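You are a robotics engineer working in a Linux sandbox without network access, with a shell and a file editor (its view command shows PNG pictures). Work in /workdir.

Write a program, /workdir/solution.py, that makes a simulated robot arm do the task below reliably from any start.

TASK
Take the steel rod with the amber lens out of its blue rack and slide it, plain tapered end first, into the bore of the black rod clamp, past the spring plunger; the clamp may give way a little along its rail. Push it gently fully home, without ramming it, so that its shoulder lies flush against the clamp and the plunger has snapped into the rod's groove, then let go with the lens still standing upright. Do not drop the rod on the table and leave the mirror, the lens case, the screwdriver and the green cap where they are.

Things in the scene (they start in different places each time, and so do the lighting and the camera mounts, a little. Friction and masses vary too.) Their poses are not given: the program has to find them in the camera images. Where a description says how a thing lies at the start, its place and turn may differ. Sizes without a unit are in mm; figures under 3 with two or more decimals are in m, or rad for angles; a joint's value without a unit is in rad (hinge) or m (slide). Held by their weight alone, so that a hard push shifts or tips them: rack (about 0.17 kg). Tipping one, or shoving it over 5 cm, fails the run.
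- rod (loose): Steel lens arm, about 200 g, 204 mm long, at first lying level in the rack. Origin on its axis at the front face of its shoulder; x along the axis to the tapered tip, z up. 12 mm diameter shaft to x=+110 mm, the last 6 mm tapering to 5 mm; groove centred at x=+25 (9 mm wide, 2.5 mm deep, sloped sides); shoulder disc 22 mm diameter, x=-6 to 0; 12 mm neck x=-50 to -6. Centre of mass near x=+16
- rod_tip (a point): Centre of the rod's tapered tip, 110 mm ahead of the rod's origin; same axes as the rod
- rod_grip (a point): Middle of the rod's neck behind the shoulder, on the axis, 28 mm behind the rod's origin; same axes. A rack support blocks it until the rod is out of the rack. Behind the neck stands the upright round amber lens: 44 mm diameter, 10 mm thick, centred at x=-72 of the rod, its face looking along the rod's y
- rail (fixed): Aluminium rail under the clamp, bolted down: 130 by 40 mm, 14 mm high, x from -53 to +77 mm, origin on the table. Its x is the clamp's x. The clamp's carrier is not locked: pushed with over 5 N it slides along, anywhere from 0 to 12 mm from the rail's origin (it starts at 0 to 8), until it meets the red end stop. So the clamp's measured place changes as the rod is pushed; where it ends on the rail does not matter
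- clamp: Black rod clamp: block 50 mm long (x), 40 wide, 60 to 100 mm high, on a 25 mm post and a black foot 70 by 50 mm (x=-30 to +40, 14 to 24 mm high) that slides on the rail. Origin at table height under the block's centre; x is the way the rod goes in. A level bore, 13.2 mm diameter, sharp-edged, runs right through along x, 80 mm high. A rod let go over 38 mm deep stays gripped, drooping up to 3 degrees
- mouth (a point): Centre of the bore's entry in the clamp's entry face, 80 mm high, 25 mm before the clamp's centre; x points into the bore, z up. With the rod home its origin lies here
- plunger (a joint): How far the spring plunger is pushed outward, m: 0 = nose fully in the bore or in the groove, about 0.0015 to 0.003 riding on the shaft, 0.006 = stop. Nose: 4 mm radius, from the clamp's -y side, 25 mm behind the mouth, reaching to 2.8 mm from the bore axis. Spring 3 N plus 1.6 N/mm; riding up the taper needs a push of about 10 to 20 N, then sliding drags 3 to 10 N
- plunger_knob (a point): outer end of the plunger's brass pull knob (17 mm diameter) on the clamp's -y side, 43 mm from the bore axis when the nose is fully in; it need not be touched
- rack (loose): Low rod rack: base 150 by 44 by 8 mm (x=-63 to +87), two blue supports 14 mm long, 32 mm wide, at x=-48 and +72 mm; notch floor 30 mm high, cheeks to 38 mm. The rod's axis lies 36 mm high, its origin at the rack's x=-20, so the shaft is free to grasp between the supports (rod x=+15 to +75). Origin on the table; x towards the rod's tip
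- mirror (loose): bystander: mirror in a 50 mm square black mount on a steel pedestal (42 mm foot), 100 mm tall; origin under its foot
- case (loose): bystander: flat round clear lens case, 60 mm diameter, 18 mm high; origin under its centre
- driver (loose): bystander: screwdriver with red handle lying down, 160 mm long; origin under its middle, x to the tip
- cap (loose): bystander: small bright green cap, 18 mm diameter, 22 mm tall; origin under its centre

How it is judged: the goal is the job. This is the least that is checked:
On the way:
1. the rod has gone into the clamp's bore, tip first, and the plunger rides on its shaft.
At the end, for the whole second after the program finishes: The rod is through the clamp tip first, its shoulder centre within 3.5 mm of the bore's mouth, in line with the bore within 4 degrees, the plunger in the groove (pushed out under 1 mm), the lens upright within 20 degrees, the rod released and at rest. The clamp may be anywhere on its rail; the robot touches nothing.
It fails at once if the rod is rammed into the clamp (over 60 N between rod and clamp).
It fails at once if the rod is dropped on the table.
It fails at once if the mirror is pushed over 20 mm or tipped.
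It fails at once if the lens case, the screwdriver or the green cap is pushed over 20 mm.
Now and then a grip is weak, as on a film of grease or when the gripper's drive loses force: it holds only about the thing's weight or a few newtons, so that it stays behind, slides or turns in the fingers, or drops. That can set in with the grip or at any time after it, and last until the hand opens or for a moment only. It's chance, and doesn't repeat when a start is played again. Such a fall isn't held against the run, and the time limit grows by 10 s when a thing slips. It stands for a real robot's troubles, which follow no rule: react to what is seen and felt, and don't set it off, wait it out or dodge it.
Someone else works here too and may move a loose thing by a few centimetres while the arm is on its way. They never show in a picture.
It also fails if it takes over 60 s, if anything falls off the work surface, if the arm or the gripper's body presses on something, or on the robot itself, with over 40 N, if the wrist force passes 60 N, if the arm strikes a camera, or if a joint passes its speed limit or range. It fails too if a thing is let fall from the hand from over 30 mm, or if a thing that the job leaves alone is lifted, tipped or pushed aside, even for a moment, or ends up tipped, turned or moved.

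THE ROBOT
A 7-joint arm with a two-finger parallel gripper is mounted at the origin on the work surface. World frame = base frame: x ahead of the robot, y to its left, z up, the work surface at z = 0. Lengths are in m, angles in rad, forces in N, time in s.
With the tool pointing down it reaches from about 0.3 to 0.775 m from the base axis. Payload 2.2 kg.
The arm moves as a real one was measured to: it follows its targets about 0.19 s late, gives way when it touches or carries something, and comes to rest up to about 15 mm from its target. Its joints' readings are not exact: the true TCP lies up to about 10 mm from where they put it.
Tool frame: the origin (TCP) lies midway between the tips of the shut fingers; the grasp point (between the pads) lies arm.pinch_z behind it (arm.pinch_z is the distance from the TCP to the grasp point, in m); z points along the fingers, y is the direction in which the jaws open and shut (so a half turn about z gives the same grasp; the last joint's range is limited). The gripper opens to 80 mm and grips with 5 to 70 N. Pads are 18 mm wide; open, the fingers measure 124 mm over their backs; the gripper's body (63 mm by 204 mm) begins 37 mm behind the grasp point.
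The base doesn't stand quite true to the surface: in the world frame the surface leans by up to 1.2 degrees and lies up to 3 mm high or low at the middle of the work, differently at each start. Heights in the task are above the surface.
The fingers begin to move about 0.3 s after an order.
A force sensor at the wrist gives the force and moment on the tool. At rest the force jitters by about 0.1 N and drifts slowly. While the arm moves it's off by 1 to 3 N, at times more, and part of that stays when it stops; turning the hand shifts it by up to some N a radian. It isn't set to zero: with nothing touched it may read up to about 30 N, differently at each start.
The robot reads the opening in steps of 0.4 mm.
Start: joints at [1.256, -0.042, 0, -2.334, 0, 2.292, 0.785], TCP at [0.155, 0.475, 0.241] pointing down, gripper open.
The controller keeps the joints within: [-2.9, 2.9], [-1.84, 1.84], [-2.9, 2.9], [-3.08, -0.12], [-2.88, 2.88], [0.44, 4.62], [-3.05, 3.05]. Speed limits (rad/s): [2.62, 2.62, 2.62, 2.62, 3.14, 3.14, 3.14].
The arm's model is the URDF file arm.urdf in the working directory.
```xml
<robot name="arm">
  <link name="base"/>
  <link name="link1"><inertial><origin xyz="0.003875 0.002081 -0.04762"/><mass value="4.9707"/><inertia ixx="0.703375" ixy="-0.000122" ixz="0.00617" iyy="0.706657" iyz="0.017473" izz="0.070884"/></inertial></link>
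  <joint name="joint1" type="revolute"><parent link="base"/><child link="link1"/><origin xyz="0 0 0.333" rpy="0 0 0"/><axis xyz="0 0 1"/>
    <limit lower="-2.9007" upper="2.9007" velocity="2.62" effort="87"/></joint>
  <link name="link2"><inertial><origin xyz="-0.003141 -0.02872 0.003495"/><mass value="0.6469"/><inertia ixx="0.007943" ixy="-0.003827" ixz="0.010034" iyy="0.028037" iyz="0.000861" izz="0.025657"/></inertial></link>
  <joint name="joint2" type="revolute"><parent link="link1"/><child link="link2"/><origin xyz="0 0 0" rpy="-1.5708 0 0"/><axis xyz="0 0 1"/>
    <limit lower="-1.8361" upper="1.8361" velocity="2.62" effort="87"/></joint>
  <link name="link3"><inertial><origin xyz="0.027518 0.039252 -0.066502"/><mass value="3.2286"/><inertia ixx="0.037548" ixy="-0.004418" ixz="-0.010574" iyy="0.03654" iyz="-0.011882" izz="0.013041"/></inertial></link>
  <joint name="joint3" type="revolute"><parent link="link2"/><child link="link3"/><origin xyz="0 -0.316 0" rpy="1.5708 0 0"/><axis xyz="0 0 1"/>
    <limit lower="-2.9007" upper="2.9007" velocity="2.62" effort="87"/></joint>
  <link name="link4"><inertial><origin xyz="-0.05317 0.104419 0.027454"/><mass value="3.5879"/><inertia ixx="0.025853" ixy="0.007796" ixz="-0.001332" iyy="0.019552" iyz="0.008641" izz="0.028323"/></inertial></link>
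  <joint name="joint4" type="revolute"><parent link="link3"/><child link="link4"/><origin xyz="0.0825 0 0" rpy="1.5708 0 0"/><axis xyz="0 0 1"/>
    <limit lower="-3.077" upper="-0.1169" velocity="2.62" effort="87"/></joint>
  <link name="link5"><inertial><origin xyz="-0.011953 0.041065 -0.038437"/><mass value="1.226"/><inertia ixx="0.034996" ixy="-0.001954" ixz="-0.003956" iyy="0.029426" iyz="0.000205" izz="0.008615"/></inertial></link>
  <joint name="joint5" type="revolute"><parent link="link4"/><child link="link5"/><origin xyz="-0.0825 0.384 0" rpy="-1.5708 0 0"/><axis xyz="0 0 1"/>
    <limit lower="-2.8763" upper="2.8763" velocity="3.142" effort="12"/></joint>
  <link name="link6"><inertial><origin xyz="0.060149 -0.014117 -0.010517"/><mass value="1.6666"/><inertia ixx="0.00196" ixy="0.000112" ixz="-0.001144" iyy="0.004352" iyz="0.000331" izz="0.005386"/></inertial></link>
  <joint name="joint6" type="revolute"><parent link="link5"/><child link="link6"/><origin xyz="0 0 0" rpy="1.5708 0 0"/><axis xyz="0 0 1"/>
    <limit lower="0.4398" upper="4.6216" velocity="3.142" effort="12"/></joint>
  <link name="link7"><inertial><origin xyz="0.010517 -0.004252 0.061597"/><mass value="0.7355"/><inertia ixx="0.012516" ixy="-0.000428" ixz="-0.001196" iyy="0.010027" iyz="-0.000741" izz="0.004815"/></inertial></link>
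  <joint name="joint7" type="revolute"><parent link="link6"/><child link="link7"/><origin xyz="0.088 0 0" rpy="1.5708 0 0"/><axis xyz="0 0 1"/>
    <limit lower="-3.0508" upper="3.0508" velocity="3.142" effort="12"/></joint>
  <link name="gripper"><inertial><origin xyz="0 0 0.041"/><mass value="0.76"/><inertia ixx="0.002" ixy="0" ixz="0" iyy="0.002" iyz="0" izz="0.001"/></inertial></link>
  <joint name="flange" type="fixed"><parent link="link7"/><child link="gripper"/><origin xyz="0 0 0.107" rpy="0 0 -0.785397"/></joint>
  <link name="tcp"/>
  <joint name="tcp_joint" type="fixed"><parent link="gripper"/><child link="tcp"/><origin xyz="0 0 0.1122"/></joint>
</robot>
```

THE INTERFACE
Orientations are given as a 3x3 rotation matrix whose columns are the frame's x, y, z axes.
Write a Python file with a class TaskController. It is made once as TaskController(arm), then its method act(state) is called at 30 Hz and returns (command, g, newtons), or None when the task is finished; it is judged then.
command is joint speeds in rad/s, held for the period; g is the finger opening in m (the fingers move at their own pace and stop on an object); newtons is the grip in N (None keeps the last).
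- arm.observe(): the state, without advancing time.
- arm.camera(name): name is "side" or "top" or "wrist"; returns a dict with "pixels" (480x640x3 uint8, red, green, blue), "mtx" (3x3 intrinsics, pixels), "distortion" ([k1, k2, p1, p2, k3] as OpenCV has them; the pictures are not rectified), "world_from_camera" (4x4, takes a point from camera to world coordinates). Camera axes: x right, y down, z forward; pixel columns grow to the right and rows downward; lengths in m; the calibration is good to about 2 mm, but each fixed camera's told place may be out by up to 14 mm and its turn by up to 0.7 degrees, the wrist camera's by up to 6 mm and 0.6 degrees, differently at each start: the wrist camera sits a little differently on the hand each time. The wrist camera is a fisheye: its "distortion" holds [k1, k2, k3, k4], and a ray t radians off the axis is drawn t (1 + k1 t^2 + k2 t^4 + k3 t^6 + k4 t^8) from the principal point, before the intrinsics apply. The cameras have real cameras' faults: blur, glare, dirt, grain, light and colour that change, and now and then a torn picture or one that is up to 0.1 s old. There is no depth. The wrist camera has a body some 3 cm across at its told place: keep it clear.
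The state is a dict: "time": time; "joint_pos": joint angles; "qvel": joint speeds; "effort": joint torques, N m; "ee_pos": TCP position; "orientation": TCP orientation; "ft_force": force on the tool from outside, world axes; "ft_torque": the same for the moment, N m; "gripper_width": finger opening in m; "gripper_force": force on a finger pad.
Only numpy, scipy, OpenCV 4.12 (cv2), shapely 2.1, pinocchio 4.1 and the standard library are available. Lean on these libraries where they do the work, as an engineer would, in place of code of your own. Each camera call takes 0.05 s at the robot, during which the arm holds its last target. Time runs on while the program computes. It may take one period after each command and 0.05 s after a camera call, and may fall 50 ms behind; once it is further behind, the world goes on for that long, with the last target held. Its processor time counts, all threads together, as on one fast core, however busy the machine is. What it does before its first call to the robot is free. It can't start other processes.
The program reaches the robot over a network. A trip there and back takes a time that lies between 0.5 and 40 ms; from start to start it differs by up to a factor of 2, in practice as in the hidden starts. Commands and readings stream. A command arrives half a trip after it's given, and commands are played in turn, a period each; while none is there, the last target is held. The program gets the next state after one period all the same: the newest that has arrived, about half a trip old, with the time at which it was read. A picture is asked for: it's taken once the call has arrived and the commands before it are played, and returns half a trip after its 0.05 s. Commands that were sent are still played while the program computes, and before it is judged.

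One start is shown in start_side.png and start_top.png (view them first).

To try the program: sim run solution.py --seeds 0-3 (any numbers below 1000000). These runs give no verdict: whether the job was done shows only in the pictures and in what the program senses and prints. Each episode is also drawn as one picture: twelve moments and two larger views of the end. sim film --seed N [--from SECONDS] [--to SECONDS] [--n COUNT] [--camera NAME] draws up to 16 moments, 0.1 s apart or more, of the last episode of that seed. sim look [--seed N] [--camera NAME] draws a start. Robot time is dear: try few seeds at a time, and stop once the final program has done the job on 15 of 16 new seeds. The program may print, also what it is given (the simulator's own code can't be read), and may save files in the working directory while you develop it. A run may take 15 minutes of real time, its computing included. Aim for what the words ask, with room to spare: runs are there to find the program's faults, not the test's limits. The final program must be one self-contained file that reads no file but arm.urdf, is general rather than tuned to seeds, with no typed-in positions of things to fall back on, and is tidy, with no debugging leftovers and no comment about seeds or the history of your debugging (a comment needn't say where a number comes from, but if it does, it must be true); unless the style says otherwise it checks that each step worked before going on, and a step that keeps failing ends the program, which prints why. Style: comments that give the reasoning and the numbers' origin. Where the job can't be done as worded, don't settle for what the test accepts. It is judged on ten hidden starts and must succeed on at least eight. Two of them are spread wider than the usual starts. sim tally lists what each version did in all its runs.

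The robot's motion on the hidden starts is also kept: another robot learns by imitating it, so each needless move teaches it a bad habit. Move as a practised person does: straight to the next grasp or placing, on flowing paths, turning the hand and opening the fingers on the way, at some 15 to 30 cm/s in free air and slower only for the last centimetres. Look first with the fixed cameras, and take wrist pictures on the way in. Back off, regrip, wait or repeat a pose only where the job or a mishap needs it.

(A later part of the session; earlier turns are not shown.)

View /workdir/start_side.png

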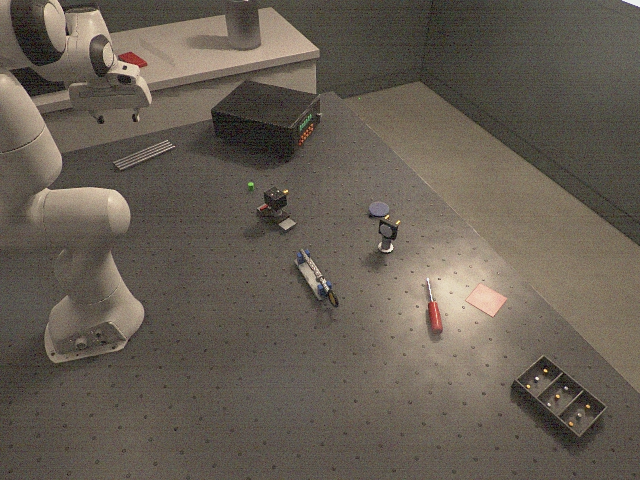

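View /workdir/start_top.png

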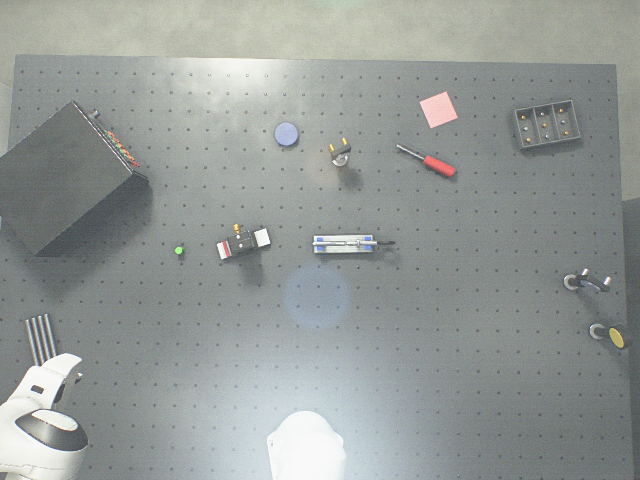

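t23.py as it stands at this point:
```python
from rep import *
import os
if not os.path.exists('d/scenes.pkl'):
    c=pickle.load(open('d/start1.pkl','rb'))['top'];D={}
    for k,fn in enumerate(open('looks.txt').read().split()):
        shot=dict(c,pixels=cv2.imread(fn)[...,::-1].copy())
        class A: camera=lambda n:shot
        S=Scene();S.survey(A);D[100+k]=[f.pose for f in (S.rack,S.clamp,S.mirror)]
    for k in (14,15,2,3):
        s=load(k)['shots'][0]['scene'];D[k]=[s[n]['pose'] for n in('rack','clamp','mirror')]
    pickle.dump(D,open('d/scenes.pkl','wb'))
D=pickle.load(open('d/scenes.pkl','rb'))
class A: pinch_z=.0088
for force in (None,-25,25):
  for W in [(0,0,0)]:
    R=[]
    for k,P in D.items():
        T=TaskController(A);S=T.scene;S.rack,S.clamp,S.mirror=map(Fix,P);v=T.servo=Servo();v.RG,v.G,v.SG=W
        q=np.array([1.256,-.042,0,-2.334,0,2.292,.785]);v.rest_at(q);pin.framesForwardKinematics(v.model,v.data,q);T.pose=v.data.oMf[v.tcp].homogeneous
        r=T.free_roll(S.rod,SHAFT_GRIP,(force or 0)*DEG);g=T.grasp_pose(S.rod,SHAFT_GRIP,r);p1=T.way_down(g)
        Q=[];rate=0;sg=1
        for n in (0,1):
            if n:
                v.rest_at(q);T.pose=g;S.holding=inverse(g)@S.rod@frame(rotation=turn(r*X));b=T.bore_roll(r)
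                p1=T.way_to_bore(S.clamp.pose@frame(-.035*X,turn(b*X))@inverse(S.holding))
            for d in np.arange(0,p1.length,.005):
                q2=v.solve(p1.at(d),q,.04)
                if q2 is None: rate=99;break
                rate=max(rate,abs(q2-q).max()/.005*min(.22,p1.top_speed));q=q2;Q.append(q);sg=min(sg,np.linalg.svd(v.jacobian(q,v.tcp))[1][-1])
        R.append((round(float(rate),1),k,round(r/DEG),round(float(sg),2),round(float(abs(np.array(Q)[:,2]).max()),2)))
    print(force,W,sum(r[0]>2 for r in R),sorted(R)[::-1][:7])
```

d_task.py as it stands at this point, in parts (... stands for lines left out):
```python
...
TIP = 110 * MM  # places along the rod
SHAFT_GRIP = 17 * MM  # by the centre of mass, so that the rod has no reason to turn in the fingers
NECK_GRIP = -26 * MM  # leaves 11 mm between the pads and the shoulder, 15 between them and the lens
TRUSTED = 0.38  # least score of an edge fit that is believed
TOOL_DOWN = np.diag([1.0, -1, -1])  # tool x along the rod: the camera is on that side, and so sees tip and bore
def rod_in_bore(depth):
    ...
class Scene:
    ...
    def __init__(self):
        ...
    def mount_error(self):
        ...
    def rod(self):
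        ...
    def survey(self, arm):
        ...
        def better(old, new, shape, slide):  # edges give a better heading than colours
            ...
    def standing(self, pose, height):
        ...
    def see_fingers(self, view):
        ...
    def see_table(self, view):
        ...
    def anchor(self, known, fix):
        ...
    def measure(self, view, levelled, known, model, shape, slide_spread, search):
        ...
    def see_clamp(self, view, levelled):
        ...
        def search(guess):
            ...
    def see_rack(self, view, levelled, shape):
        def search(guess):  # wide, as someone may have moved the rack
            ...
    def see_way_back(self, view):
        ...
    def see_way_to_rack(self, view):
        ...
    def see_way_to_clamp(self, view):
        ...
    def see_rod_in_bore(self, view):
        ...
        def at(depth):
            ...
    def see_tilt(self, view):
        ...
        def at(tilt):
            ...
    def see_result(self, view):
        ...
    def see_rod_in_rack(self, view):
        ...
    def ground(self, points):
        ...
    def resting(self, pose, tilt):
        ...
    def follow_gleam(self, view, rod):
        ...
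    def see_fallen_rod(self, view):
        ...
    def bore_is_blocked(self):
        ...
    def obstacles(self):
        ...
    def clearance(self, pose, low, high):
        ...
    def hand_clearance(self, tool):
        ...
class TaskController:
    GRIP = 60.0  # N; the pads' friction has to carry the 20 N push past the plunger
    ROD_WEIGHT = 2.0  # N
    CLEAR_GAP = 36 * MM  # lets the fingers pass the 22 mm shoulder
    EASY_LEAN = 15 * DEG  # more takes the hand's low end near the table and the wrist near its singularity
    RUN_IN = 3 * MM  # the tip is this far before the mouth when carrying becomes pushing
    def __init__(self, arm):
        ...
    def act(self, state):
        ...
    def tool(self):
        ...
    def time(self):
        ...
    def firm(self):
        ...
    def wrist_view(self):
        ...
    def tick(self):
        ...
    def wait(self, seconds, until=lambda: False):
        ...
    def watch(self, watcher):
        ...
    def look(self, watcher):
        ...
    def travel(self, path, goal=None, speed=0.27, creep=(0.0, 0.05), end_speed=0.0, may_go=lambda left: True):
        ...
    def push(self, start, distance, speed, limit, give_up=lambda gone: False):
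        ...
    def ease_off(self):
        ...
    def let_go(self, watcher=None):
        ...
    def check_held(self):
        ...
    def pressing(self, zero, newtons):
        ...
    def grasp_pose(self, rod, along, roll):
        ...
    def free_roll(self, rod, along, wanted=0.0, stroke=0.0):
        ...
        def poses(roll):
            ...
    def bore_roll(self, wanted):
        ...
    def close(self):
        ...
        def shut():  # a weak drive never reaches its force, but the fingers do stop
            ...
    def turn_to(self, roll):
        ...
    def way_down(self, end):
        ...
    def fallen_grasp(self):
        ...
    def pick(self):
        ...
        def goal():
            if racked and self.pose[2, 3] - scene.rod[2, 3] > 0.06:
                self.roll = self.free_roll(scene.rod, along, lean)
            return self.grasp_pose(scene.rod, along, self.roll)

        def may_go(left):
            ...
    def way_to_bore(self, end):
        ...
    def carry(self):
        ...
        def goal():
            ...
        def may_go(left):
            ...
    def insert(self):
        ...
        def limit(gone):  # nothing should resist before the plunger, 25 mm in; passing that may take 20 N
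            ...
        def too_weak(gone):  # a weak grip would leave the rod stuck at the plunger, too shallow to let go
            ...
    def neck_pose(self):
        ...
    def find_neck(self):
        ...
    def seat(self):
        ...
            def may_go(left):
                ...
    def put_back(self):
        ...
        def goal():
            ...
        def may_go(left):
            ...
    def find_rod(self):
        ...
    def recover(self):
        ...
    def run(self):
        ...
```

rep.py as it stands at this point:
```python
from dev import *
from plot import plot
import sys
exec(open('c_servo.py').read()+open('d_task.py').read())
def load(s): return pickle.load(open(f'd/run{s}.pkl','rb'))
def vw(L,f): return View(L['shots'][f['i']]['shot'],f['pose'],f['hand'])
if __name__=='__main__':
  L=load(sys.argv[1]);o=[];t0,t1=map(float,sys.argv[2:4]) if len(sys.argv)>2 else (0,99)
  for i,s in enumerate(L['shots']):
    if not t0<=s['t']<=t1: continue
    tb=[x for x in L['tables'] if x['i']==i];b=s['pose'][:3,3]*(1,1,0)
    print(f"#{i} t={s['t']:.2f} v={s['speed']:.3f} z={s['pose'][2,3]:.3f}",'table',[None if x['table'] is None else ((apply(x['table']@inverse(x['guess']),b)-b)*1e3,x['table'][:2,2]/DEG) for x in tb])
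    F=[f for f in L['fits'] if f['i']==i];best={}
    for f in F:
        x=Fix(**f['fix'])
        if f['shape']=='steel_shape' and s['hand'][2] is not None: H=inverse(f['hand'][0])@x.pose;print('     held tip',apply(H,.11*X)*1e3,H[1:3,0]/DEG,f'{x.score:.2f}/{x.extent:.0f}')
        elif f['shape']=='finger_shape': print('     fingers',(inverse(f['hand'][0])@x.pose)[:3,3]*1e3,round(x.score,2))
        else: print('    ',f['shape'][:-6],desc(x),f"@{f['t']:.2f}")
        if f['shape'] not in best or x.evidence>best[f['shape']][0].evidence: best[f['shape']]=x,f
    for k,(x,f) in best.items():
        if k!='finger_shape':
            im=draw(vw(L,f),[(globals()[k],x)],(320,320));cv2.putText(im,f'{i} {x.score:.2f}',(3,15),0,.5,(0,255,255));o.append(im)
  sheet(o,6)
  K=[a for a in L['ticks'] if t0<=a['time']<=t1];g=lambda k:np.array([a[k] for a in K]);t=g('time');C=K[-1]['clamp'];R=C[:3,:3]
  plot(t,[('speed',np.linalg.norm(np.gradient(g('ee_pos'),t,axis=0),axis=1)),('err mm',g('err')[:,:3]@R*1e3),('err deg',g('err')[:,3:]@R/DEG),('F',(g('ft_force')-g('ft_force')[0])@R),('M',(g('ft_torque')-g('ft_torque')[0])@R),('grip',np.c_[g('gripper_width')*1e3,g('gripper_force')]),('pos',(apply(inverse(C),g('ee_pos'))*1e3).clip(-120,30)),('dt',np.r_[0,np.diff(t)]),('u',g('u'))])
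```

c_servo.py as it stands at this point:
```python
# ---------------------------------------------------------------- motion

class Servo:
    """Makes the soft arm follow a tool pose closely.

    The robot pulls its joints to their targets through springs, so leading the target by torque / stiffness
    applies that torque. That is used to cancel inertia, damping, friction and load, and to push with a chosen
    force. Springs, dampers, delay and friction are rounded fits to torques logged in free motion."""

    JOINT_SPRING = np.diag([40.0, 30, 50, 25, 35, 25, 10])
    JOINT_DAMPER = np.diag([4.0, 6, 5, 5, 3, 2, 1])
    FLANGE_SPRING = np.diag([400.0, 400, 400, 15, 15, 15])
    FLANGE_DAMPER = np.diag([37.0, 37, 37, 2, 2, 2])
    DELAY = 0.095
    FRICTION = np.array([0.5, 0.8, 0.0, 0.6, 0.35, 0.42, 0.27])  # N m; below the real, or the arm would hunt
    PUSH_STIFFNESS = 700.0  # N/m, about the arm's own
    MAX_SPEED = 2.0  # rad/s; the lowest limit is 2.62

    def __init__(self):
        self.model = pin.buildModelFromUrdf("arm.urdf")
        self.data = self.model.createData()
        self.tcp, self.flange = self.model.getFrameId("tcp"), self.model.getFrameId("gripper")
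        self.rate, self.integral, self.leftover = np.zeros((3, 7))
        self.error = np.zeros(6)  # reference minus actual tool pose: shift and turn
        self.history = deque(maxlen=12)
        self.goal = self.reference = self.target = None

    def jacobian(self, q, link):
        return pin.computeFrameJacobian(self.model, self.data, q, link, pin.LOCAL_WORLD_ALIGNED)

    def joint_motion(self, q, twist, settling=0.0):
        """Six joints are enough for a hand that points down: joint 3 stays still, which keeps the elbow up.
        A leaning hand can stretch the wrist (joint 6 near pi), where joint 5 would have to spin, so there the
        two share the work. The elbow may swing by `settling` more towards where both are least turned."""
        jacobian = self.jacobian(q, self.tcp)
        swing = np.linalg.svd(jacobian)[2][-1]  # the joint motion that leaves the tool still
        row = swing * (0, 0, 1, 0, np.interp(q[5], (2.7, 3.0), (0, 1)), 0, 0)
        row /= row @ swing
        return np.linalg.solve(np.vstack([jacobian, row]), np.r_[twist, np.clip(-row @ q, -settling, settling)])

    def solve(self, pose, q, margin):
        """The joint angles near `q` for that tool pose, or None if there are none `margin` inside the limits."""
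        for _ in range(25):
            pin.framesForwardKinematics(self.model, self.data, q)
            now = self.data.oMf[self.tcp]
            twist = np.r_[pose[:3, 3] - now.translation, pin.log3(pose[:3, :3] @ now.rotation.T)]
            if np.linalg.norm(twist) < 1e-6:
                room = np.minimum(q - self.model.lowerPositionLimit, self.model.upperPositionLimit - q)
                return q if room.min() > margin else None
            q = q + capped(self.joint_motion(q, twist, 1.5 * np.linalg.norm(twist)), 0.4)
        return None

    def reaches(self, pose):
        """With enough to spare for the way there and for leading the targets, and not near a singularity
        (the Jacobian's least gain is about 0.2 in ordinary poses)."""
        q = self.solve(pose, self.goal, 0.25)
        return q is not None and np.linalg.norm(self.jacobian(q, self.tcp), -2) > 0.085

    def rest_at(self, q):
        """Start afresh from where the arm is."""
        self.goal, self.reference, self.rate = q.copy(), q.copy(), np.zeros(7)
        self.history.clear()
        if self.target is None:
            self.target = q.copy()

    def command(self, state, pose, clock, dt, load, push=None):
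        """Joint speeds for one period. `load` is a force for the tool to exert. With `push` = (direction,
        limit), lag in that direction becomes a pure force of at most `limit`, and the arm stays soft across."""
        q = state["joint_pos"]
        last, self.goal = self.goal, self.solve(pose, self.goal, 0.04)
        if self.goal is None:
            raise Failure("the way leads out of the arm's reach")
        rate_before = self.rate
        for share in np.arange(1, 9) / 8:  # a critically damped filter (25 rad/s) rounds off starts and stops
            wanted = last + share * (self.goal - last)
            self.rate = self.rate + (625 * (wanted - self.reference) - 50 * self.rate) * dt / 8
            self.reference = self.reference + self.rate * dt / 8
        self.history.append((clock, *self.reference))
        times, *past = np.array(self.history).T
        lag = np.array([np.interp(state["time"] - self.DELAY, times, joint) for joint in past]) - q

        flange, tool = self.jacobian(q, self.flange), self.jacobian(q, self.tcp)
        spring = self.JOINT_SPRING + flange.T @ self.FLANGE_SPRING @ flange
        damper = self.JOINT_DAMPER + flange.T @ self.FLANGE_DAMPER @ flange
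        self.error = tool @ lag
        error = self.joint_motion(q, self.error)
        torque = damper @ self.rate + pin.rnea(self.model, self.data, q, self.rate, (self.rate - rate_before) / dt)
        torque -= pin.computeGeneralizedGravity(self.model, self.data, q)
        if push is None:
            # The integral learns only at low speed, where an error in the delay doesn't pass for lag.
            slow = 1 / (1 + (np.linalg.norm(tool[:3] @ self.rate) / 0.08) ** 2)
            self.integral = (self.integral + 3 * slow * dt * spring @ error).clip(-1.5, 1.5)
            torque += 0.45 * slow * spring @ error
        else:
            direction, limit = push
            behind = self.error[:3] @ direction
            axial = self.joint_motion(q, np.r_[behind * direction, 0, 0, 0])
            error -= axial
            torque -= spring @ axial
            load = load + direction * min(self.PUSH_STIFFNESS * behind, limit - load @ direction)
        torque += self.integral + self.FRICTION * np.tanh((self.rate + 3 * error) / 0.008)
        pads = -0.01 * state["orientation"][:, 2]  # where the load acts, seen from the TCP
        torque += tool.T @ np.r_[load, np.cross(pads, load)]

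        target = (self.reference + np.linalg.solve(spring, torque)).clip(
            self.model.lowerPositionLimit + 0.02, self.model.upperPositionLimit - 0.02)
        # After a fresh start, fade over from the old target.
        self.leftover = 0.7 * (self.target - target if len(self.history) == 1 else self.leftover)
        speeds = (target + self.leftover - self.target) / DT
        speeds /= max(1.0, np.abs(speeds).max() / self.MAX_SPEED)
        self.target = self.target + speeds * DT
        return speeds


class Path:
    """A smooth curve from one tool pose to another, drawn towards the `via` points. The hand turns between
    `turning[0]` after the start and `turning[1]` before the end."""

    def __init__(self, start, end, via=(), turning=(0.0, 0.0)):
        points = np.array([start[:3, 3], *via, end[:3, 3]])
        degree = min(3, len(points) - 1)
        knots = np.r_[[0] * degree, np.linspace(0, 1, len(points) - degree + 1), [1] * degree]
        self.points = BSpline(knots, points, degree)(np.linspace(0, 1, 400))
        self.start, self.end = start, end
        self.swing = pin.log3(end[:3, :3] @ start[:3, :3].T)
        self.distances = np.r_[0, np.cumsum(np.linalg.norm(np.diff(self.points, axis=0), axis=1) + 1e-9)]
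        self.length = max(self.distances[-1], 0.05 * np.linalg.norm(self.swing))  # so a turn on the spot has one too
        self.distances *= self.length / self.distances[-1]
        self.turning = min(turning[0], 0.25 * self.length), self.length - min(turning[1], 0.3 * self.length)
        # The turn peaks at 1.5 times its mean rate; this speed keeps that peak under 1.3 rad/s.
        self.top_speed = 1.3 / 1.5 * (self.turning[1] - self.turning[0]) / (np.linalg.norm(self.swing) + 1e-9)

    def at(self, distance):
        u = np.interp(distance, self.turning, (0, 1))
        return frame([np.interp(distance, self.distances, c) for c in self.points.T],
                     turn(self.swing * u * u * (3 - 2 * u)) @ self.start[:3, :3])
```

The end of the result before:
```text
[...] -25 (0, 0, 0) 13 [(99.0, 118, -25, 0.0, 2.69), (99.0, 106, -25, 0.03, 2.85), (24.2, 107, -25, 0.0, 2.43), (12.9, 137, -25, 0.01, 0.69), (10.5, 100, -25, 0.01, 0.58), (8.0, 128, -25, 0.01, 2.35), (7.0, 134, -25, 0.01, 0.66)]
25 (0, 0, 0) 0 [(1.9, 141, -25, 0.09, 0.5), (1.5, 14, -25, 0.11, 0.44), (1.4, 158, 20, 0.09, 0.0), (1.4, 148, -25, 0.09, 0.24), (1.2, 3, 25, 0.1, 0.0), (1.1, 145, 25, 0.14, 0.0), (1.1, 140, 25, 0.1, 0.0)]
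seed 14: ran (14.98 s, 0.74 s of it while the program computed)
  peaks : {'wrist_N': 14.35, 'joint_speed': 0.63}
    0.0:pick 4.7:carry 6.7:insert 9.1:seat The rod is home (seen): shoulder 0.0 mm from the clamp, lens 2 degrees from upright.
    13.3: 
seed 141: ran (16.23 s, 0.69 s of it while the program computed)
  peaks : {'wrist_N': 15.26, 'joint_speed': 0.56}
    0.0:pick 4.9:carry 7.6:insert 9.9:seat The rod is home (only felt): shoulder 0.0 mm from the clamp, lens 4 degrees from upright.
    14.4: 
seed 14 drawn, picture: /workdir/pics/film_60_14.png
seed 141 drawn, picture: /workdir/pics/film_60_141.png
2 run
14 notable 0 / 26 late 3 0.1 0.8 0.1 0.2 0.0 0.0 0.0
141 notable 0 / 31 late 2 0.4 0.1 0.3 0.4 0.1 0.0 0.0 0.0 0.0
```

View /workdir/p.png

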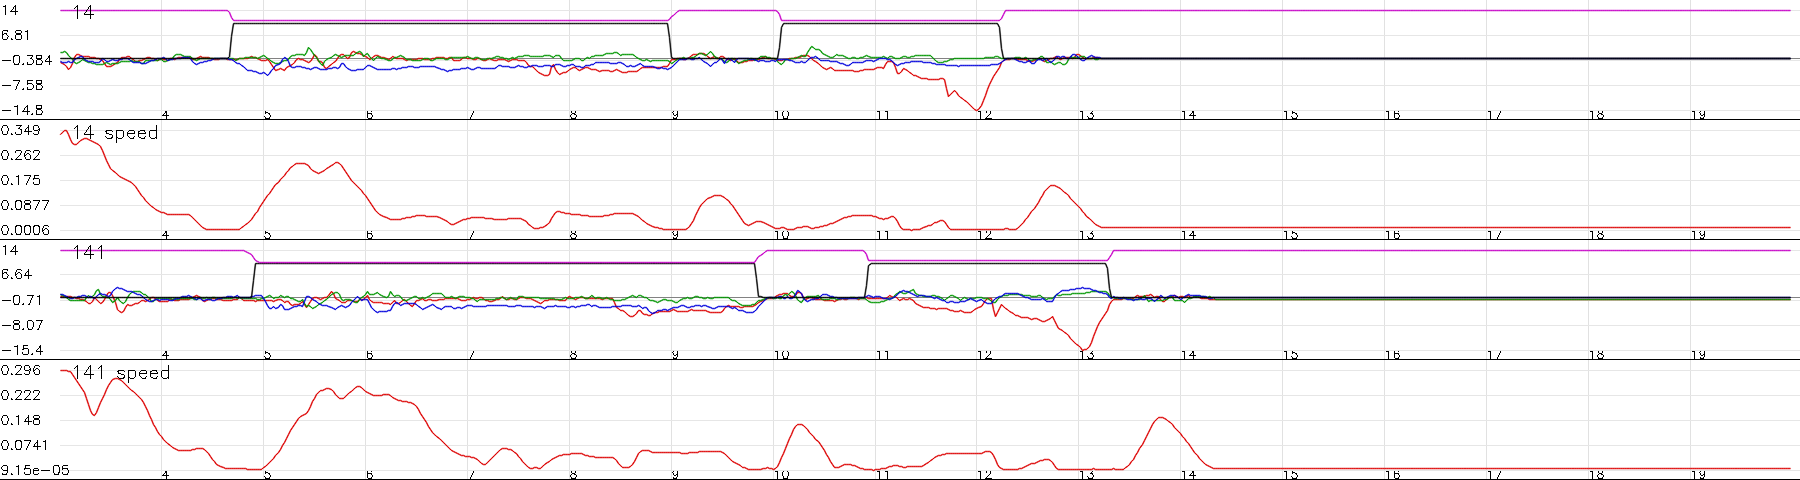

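```bash
cd /workdir && sed -i 's/b=T.bore_roll(r)/b=T.bore_roll(np.clip(r,-15*DEG,15*DEG))/; s/(None,-25,25)/(-25,)/' t23.py; python t23.py; python rep.py 141 13.5 20; cp m.png m2.png; python rep.py 141 2 5.5 | grep -v finger; python - <<'E'
from rep import *
L=load(141)
print([(round(s['t'],1),(s['scene']['mirror']['pose'][:2,3]*1e3).round().tolist(),round(heading(s['scene']['mirror']['pose'])/DEG)) for s in L['shots'] if 2<s['t']<5])
a,b=cv2.imread('m2.png'),cv2.imread('p.png');cv2.imwrite('m.png',np.vstack([cv2.resize(a,(b.shape[1],a.shape[0])),b]))
E
```

View /workdir/m.png

```text
-25 (0, 0, 0) 13 [(99.0, 118, -25, 0.0, 2.69), (99.0, 106, -25, 0.03, 2.85), (24.2, 107, -25, 0.0, 2.43), (12.9, 137, -25, 0.01, 0.69), (10.5, 100, -25, 0.01, 1.16), (8.0, 128, -25, 0.01, 2.35), (7.0, 134, -25, 0.01, 0.66)]
#29 t=14.38 v=0.002 z=0.237 table [(array([ 0.64, -0.35,  0.26]), array([-0.48, -0.15]))]
     clamp p=[454.9   88.32  88.9 ] yaw=77.8 n=[-0.51 -0.12] sl=-12.2 sc=0.63/220 @14.38
     bored p=[454.75  88.27  88.26] yaw=78.0 n=[-0.5 -0.1] sl=0.0 sc=0.34/23 @14.38
     bored p=[446.    48.13  86.85] yaw=77.8 n=[-0.86 -1.74] sl=42.0 sc=0.23/34 @14.38
     bored p=[454.75  88.27  88.26] yaw=78.0 n=[-0.5 -0.1] sl=0.0 sc=0.34/23 @14.38
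     bored p=[446.21  49.18  87.12] yaw=77.8 n=[-0.85 -1.72] sl=39.0 sc=0.28/32 @14.38
     bored p=[446.32  48.79  87.02] yaw=77.2 n=[-0.86 -1.75] sl=40.5 sc=0.29/32 @14.38
     lens p=[455.12  88.74  87.83] yaw=78.0 n=[ 3.73 -1.03] sl=0.0 sc=0.77/34 @14.38
     lens p=[455.09  88.68  87.84] yaw=78.0 n=[ 3.87 -1.07] sl=0.0 sc=0.78/34 @14.38
     lens p=[455.09  88.62  87.81] yaw=78.0 n=[ 4.19 -1.16] sl=0.0 sc=0.77/34 @14.38
#30 t=14.38 v=0.002 z=0.237 table [(array([ 0.06, -0.08,  0.02]), array([-0.46, -0.17]))]
     clamp p=[454.98  88.24  88.79] yaw=77.8 n=[-0.5  -0.13] sl=-12.1 sc=0.65/218 @14.38
     bored p=[454.88  88.03  88.13] yaw=77.9 n=[-0.49 -0.11] sl=0.0 sc=0.34/23 @14.38
     bored p=[445.99  49.22  87.05] yaw=79.0 n=[-0.83 -1.68] sl=37.5 sc=0.25/32 @14.38
     bored p=[454.88  88.03  88.13] yaw=77.9 n=[-0.49 -0.11] sl=0.0 sc=0.34/23 @14.38
     bored p=[446.25  48.83  86.96] yaw=78.0 n=[-0.84 -1.72] sl=39.0 sc=0.29/32 @14.38
     bored p=[446.1   48.38  86.82] yaw=78.1 n=[-0.84 -1.72] sl=40.5 sc=0.29/32 @14.38
     lens p=[455.13  88.51  87.84] yaw=78.0 n=[ 3.87 -1.08] sl=0.0 sc=0.79/34 @14.38
     lens p=[455.13  88.5   87.83] yaw=78.0 n=[ 3.9  -1.08] sl=0.0 sc=0.79/34 @14.38
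     lens p=[455.14  88.43  87.81] yaw=78.0 n=[ 4.21 -1.17] sl=0.0 sc=0.77/34 @14.38
#8 t=2.19 v=0.196 z=0.295 table [(array([-3.4 ,  0.73, -1.4 ]), array([-0.59, -0.19]))]
     clamp p=[455.7   80.7   88.29] yaw=77.3 n=[-0.25 -0.68] sl=-4.8 sc=0.32/155 @2.27
     clamp p=[458.1   78.63  88.3 ] yaw=78.5 n=[-0.23 -0.68] sl=-3.3 sc=0.33/154 @2.38
#9 t=2.48 v=0.323 z=0.289 table [(array([ 0.83, -4.82,  0.51]), array([-0.28, -0.2 ]))]
     clamp p=[458.71  75.42  88.59] yaw=77.2 n=[-0.25 -0.61] sl=-3.9 sc=0.28/182 @2.57
     clamp p=[455.08  78.51  88.61] yaw=76.8 n=[-0.27 -0.6 ] sl=-5.8 sc=0.24/181 @2.67
#10 t=2.73 v=0.244 z=0.277 table [(array([-1.98, -1.12, -1.11]), array([-0.6 ,  0.22]))]
     clamp p=[452.55  80.38  87.92] yaw=77.6 n=[-0.32 -0.45] sl=-4.4 sc=0.21/199 @2.82
     clamp p=[458.16  72.64  87.87] yaw=78.2 n=[-0.3  -0.46] sl=-3.3 sc=0.25/191 @2.92
#11 t=3.02 v=0.296 z=0.263 table [(array([-1.21, -3.51,  1.61]), array([-0.05,  0.33]))]
     rack p=[ 644.3  -229.49   43.83] yaw=109.8 n=[-0.27 -0.33] sl=-0.0 sc=0.26/158 @3.10
     rack p=[ 641.02 -221.01   43.78] yaw=110.1 n=[-0.27 -0.33] sl=-0.0 sc=0.28/159 @3.31
#12 t=3.41 v=0.207 z=0.235 table [(array([-2.42, -2.46, -3.27]), array([-0.63,  0.57]))]
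     rack p=[ 640.72 -226.74   42.46] yaw=109.2 n=[-0.35 -0.14] sl=-1.0 sc=0.25/202 @3.49
     rack p=[ 642.85 -231.21   42.46] yaw=108.6 n=[-0.36 -0.11] sl=0.2 sc=0.20/199 @3.59
#13 t=3.69 v=0.240 z=0.196 table [(array([-3.44, -0.46, -0.7 ]), array([-0.47,  1.09]))]
     rack p=[ 641.33 -228.     42.39] yaw=109.4 n=[-0.37  0.09] sl=0.2 sc=0.34/272 @3.77
     rack p=[ 641.31 -228.01   42.39] yaw=109.4 n=[-0.38  0.09] sl=0.1 sc=0.34/269 @3.88
#14 t=3.98 v=0.108 z=0.153 table [(array([-1.88,  0.47, -0.4 ]), array([-0.46,  1.19]))]
     rack p=[ 640.54 -229.73   42.8 ] yaw=109.5 n=[-0.41  0.51] sl=-0.0 sc=0.40/281 @4.06
     rack p=[ 640.56 -229.77   42.75] yaw=109.5 n=[-0.41  0.51] sl=-0.1 sc=0.40/284 @4.16
#15 t=4.26 v=0.056 z=0.129 table [(array([-1.01,  0.52, -0.09]), array([-0.44,  1.06]))]
     rack p=[ 640.01 -229.33   43.02] yaw=109.4 n=[-0.43  0.82] sl=0.1 sc=0.43/259 @4.34
     rack p=[ 639.98 -229.3    43.07] yaw=109.4 n=[-0.44  0.82] sl=0.0 sc=0.43/257 @4.44
#16 t=4.54 v=0.017 z=0.114 table [(array([-0.25,  0.31, -0.06]), array([-0.34,  0.8 ]))]
     rack p=[ 639.88 -228.54   42.89] yaw=109.5 n=[-0.37  0.82] sl=-0.3 sc=0.54/245 @4.63
#17 t=4.80 v=0.005 z=0.114 table [(array([0.06, 0.2 , 0.08]), array([-0.34,  0.88]))]
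     rack p=[ 639.66 -228.54   43.01] yaw=109.4 n=[-0.35  0.87] sl=-0.2 sc=0.50/229 @4.88
#18 t=4.98 v=0.000 z=0.114 table [(array([-0.04,  0.04,  0.01]), array([-0.34,  0.85]))]
     held tip [ 93.39  -0.18 -10.13] [-0.09  0.3 ] 0.54/86
#19 t=5.27 v=0.120 z=0.127 table [(array([ 0.23, -0.28,  0.44]), array([-0.35,  0.68]))]
     held tip [ 93.4   -0.13 -10.13] [-0.06  0.3 ] 0.56/86
[(2.2, [695.0, -126.0], 179), (2.5, [693.0, -126.0], 179), (2.7, [693.0, -128.0], 179), (3.0, [692.0, -129.0], 179), (3.4, [691.0, -131.0], 179), (3.7, [702.0, -130.0], 179), (4.0, [700.0, -133.0], -179), (4.3, [698.0, -133.0], -179), (4.5, [697.0, -132.0], -179), (4.8, [697.0, -132.0], -179), (5.0, [697.0, -131.0], -179)]
```

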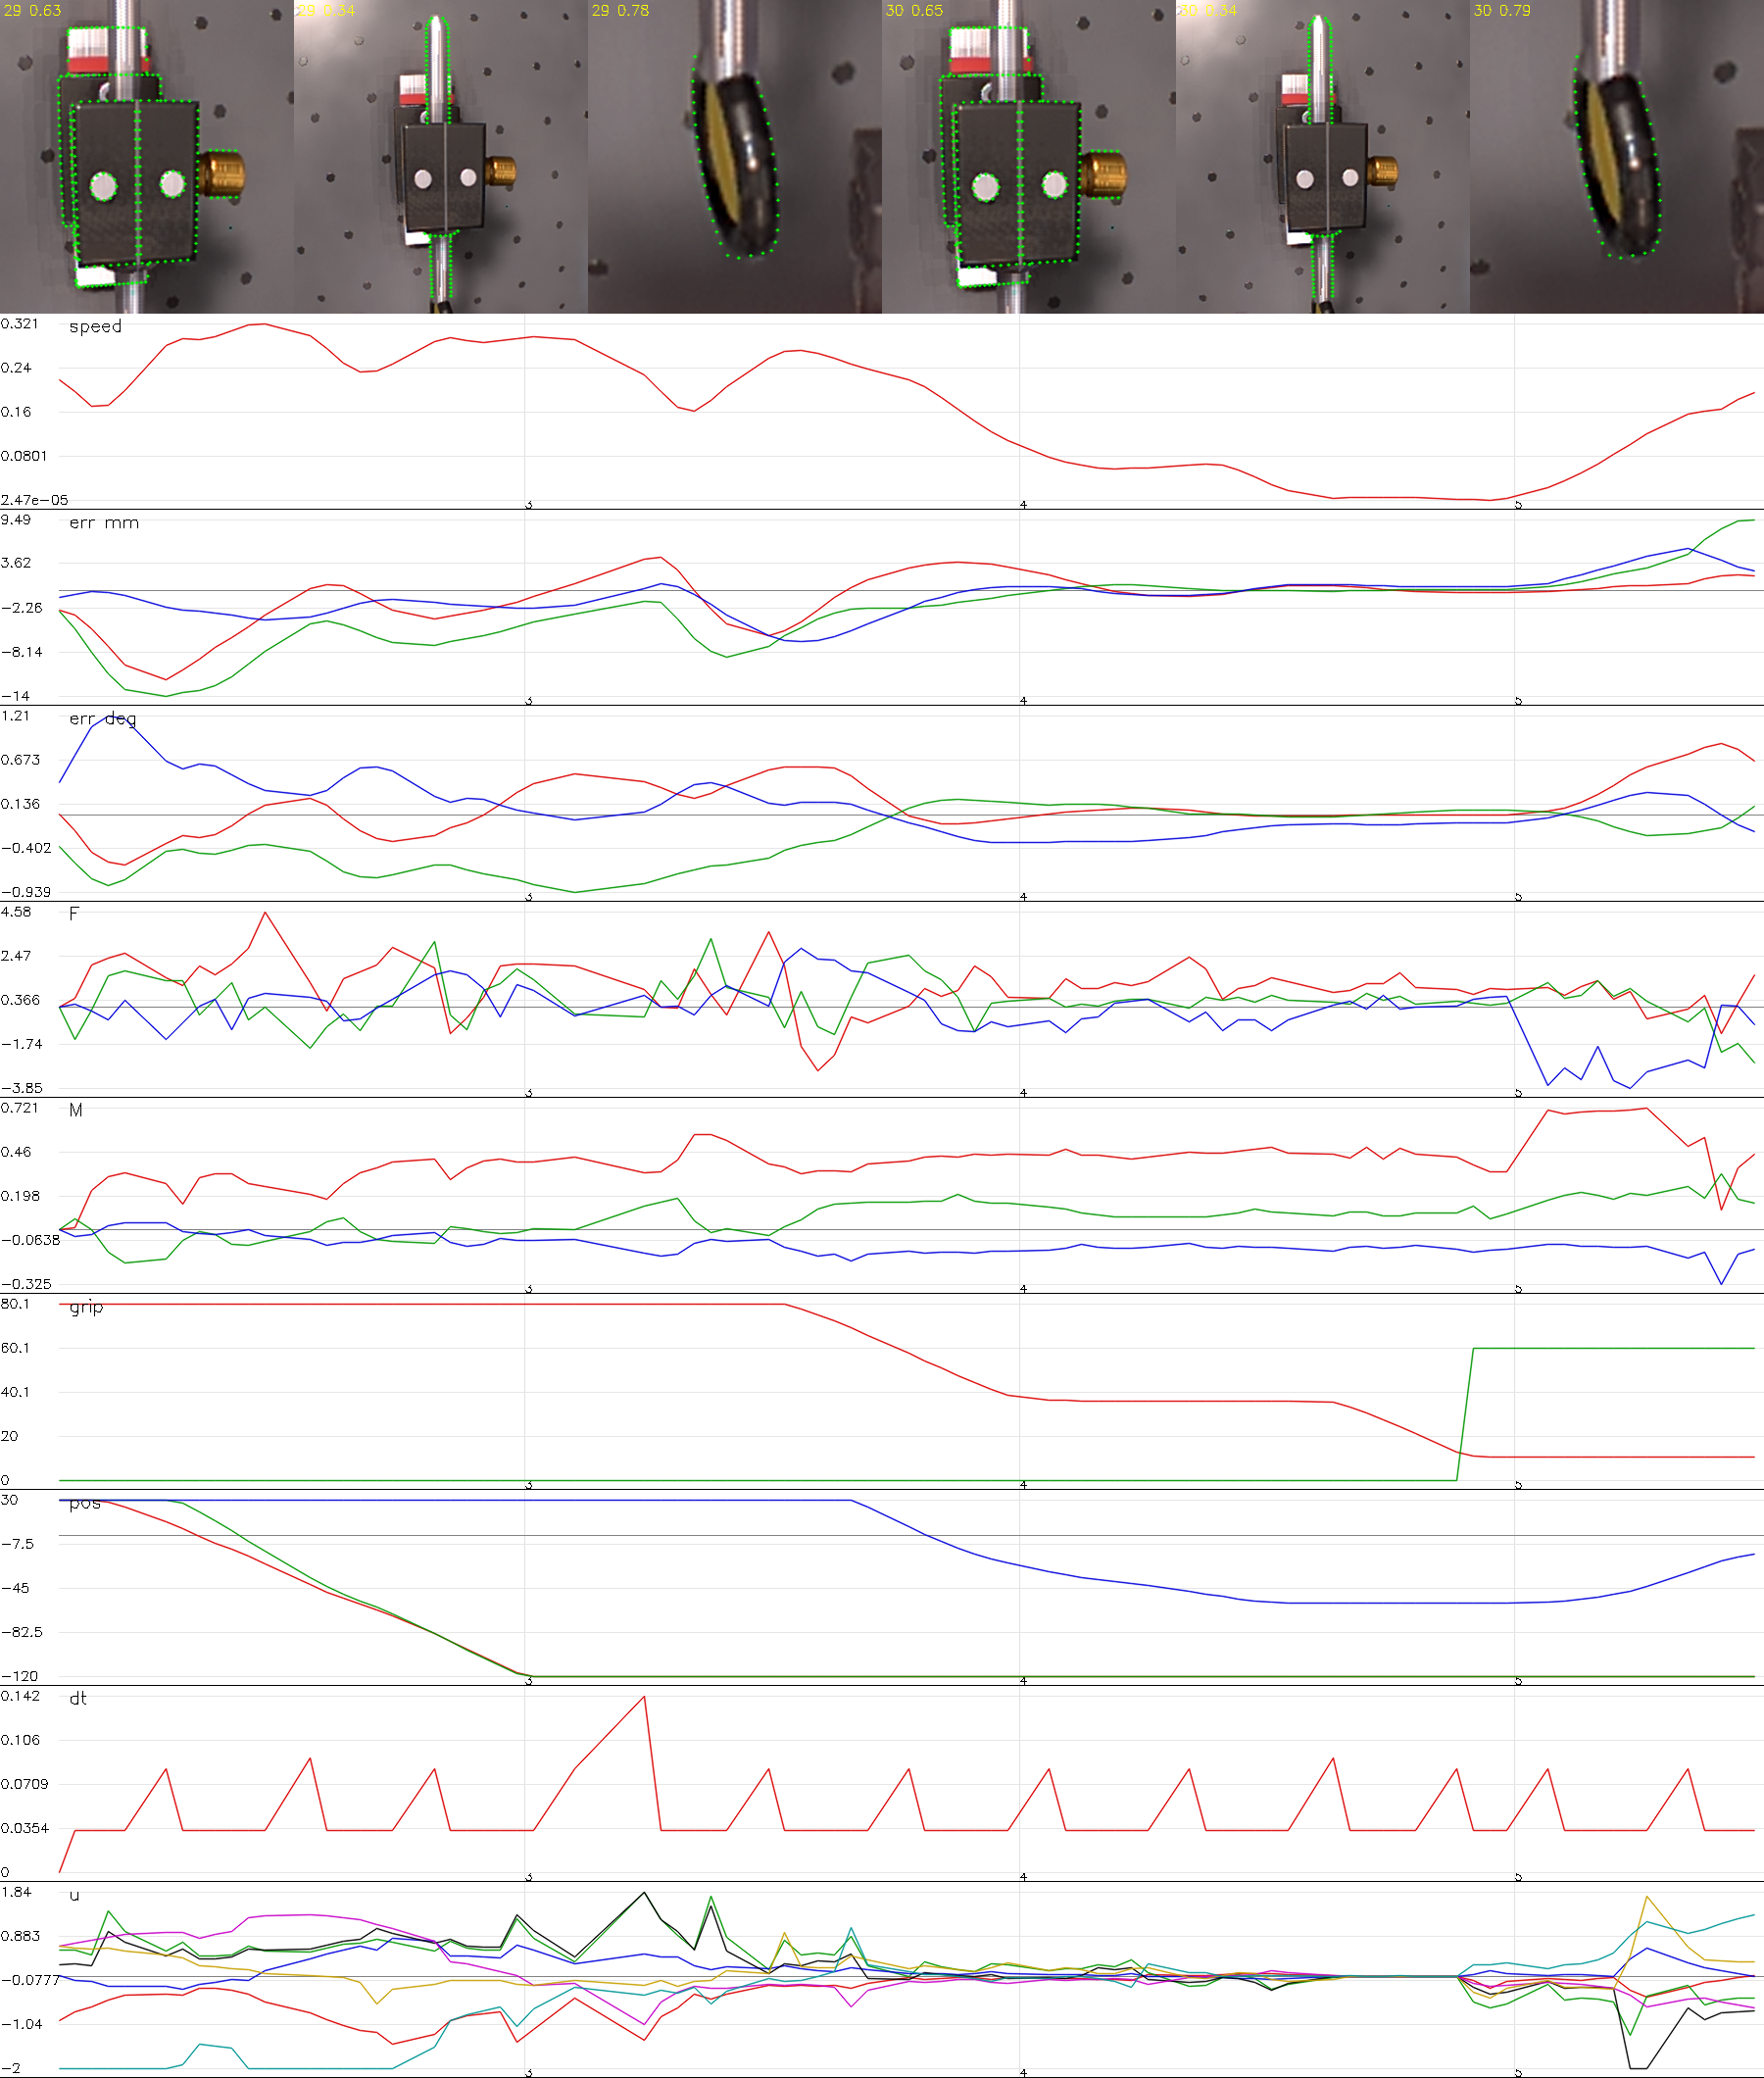

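```bash
cd /workdir && python - <<'E'
def sub(f,a,b):
    s=open(f).read();assert s.count(a)==1,(a,s.count(a));open(f,'w').write(s.replace(a,b))
sub('d_task.py',"if racked and self.pose[2, 3] - scene.rod[2, 3] > 0.06:","if racked and self.analysis is None and self.pose[2, 3] - scene.rod[2, 3] > 0.06:  # between pictures")
sub('c_servo.py',"return q is not None and np","return q is not None and q[5] < self.SG and np")
s=open('t23.py').read()
open('t23.py','w').write(s.replace('[(0,0,0)]','[(0,0,x) for x in (3.14,3.2,3.25,3.3,3.35)]').replace('(-25,)','(None,-25)').replace('[:7]','[:6]'))
E
python t23.py
```

```text
None (0, 0, 3.14) 0 [(1.5, 14, -25, 0.11, 0.36), (1.4, 141, -25, 0.11, 0.34), (1.1, 101, -20, 0.17, 0.19), (1.0, 157, 0, 0.18, 0.0), (1.0, 148, -25, 0.1, 0.16), (0.9, 154, 0, 0.21, 0.0)]
None (0, 0, 3.2) 0 [(1.5, 14, -25, 0.11, 0.36), (1.4, 141, -25, 0.11, 0.34), (1.1, 101, -20, 0.17, 0.19), (1.0, 157, 0, 0.18, 0.0), (1.0, 148, -25, 0.1, 0.16), (0.9, 154, 0, 0.21, 0.0)]
None (0, 0, 3.25) 0 [(1.5, 14, -25, 0.11, 0.36), (1.4, 141, -25, 0.11, 0.34), (1.1, 101, -20, 0.17, 0.19), (1.0, 157, 0, 0.18, 0.0), (1.0, 148, -25, 0.1, 0.16), (0.9, 154, 0, 0.21, 0.0)]
None (0, 0, 3.3) 0 [(1.5, 14, -25, 0.11, 0.36), (1.4, 141, -25, 0.11, 0.34), (1.1, 101, -20, 0.17, 0.19), (1.0, 157, 0, 0.18, 0.0), (1.0, 148, -25, 0.1, 0.16), (0.9, 154, 0, 0.21, 0.0)]
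None (0, 0, 3.35) 0 [(1.5, 14, -25, 0.11, 0.36), (1.4, 141, -25, 0.11, 0.34), (1.1, 101, -20, 0.17, 0.19), (1.0, 157, 0, 0.18, 0.0), (1.0, 148, -25, 0.1, 0.16), (0.9, 154, 0, 0.21, 0.0)]
-25 (0, 0, 3.14) 5 [(99.0, 118, -25, 0.0, 2.69), (12.9, 137, -25, 0.01, 0.69), (10.5, 100, -25, 0.01, 1.16), (3.1, 159, -25, 0.02, 0.33), (2.7, 156, -25, 0.05, 0.25), (2.0, 157, -25, 0.12, 0.25)]
-25 (0, 0, 3.2) 5 [(99.0, 118, -25, 0.0, 2.69), (12.9, 137, -25, 0.01, 0.69), (10.5, 100, -25, 0.01, 1.16), (3.1, 159, -25, 0.02, 0.33), (2.7, 156, -25, 0.05, 0.25), (2.0, 157, -25, 0.12, 0.25)]
-25 (0, 0, 3.25) 5 [(99.0, 118, -25, 0.0, 2.69), (12.9, 137, -25, 0.01, 0.69), (10.5, 100, -25, 0.01, 1.16), (3.1, 159, -25, 0.02, 0.33), (2.7, 156, -25, 0.05, 0.25), (2.0, 157, -25, 0.12, 0.25)]
-25 (0, 0, 3.3) 6 [(99.0, 118, -25, 0.0, 2.69), (12.9, 137, -25, 0.01, 0.69), (10.5, 100, -25, 0.01, 1.16), (3.1, 159, -25, 0.02, 0.33), (2.7, 156, -25, 0.05, 0.25), (2.1, 122, -25, 0.05, 0.29)]
-25 (0, 0, 3.35) 7 [(99.0, 118, -25, 0.0, 2.69), (12.9, 137, -25, 0.01, 0.69), (10.5, 100, -25, 0.01, 1.16), (3.1, 159, -25, 0.02, 0.33), (2.7, 156, -25, 0.05, 0.25), (2.1, 126, -25, 0.05, 0.31)]
```

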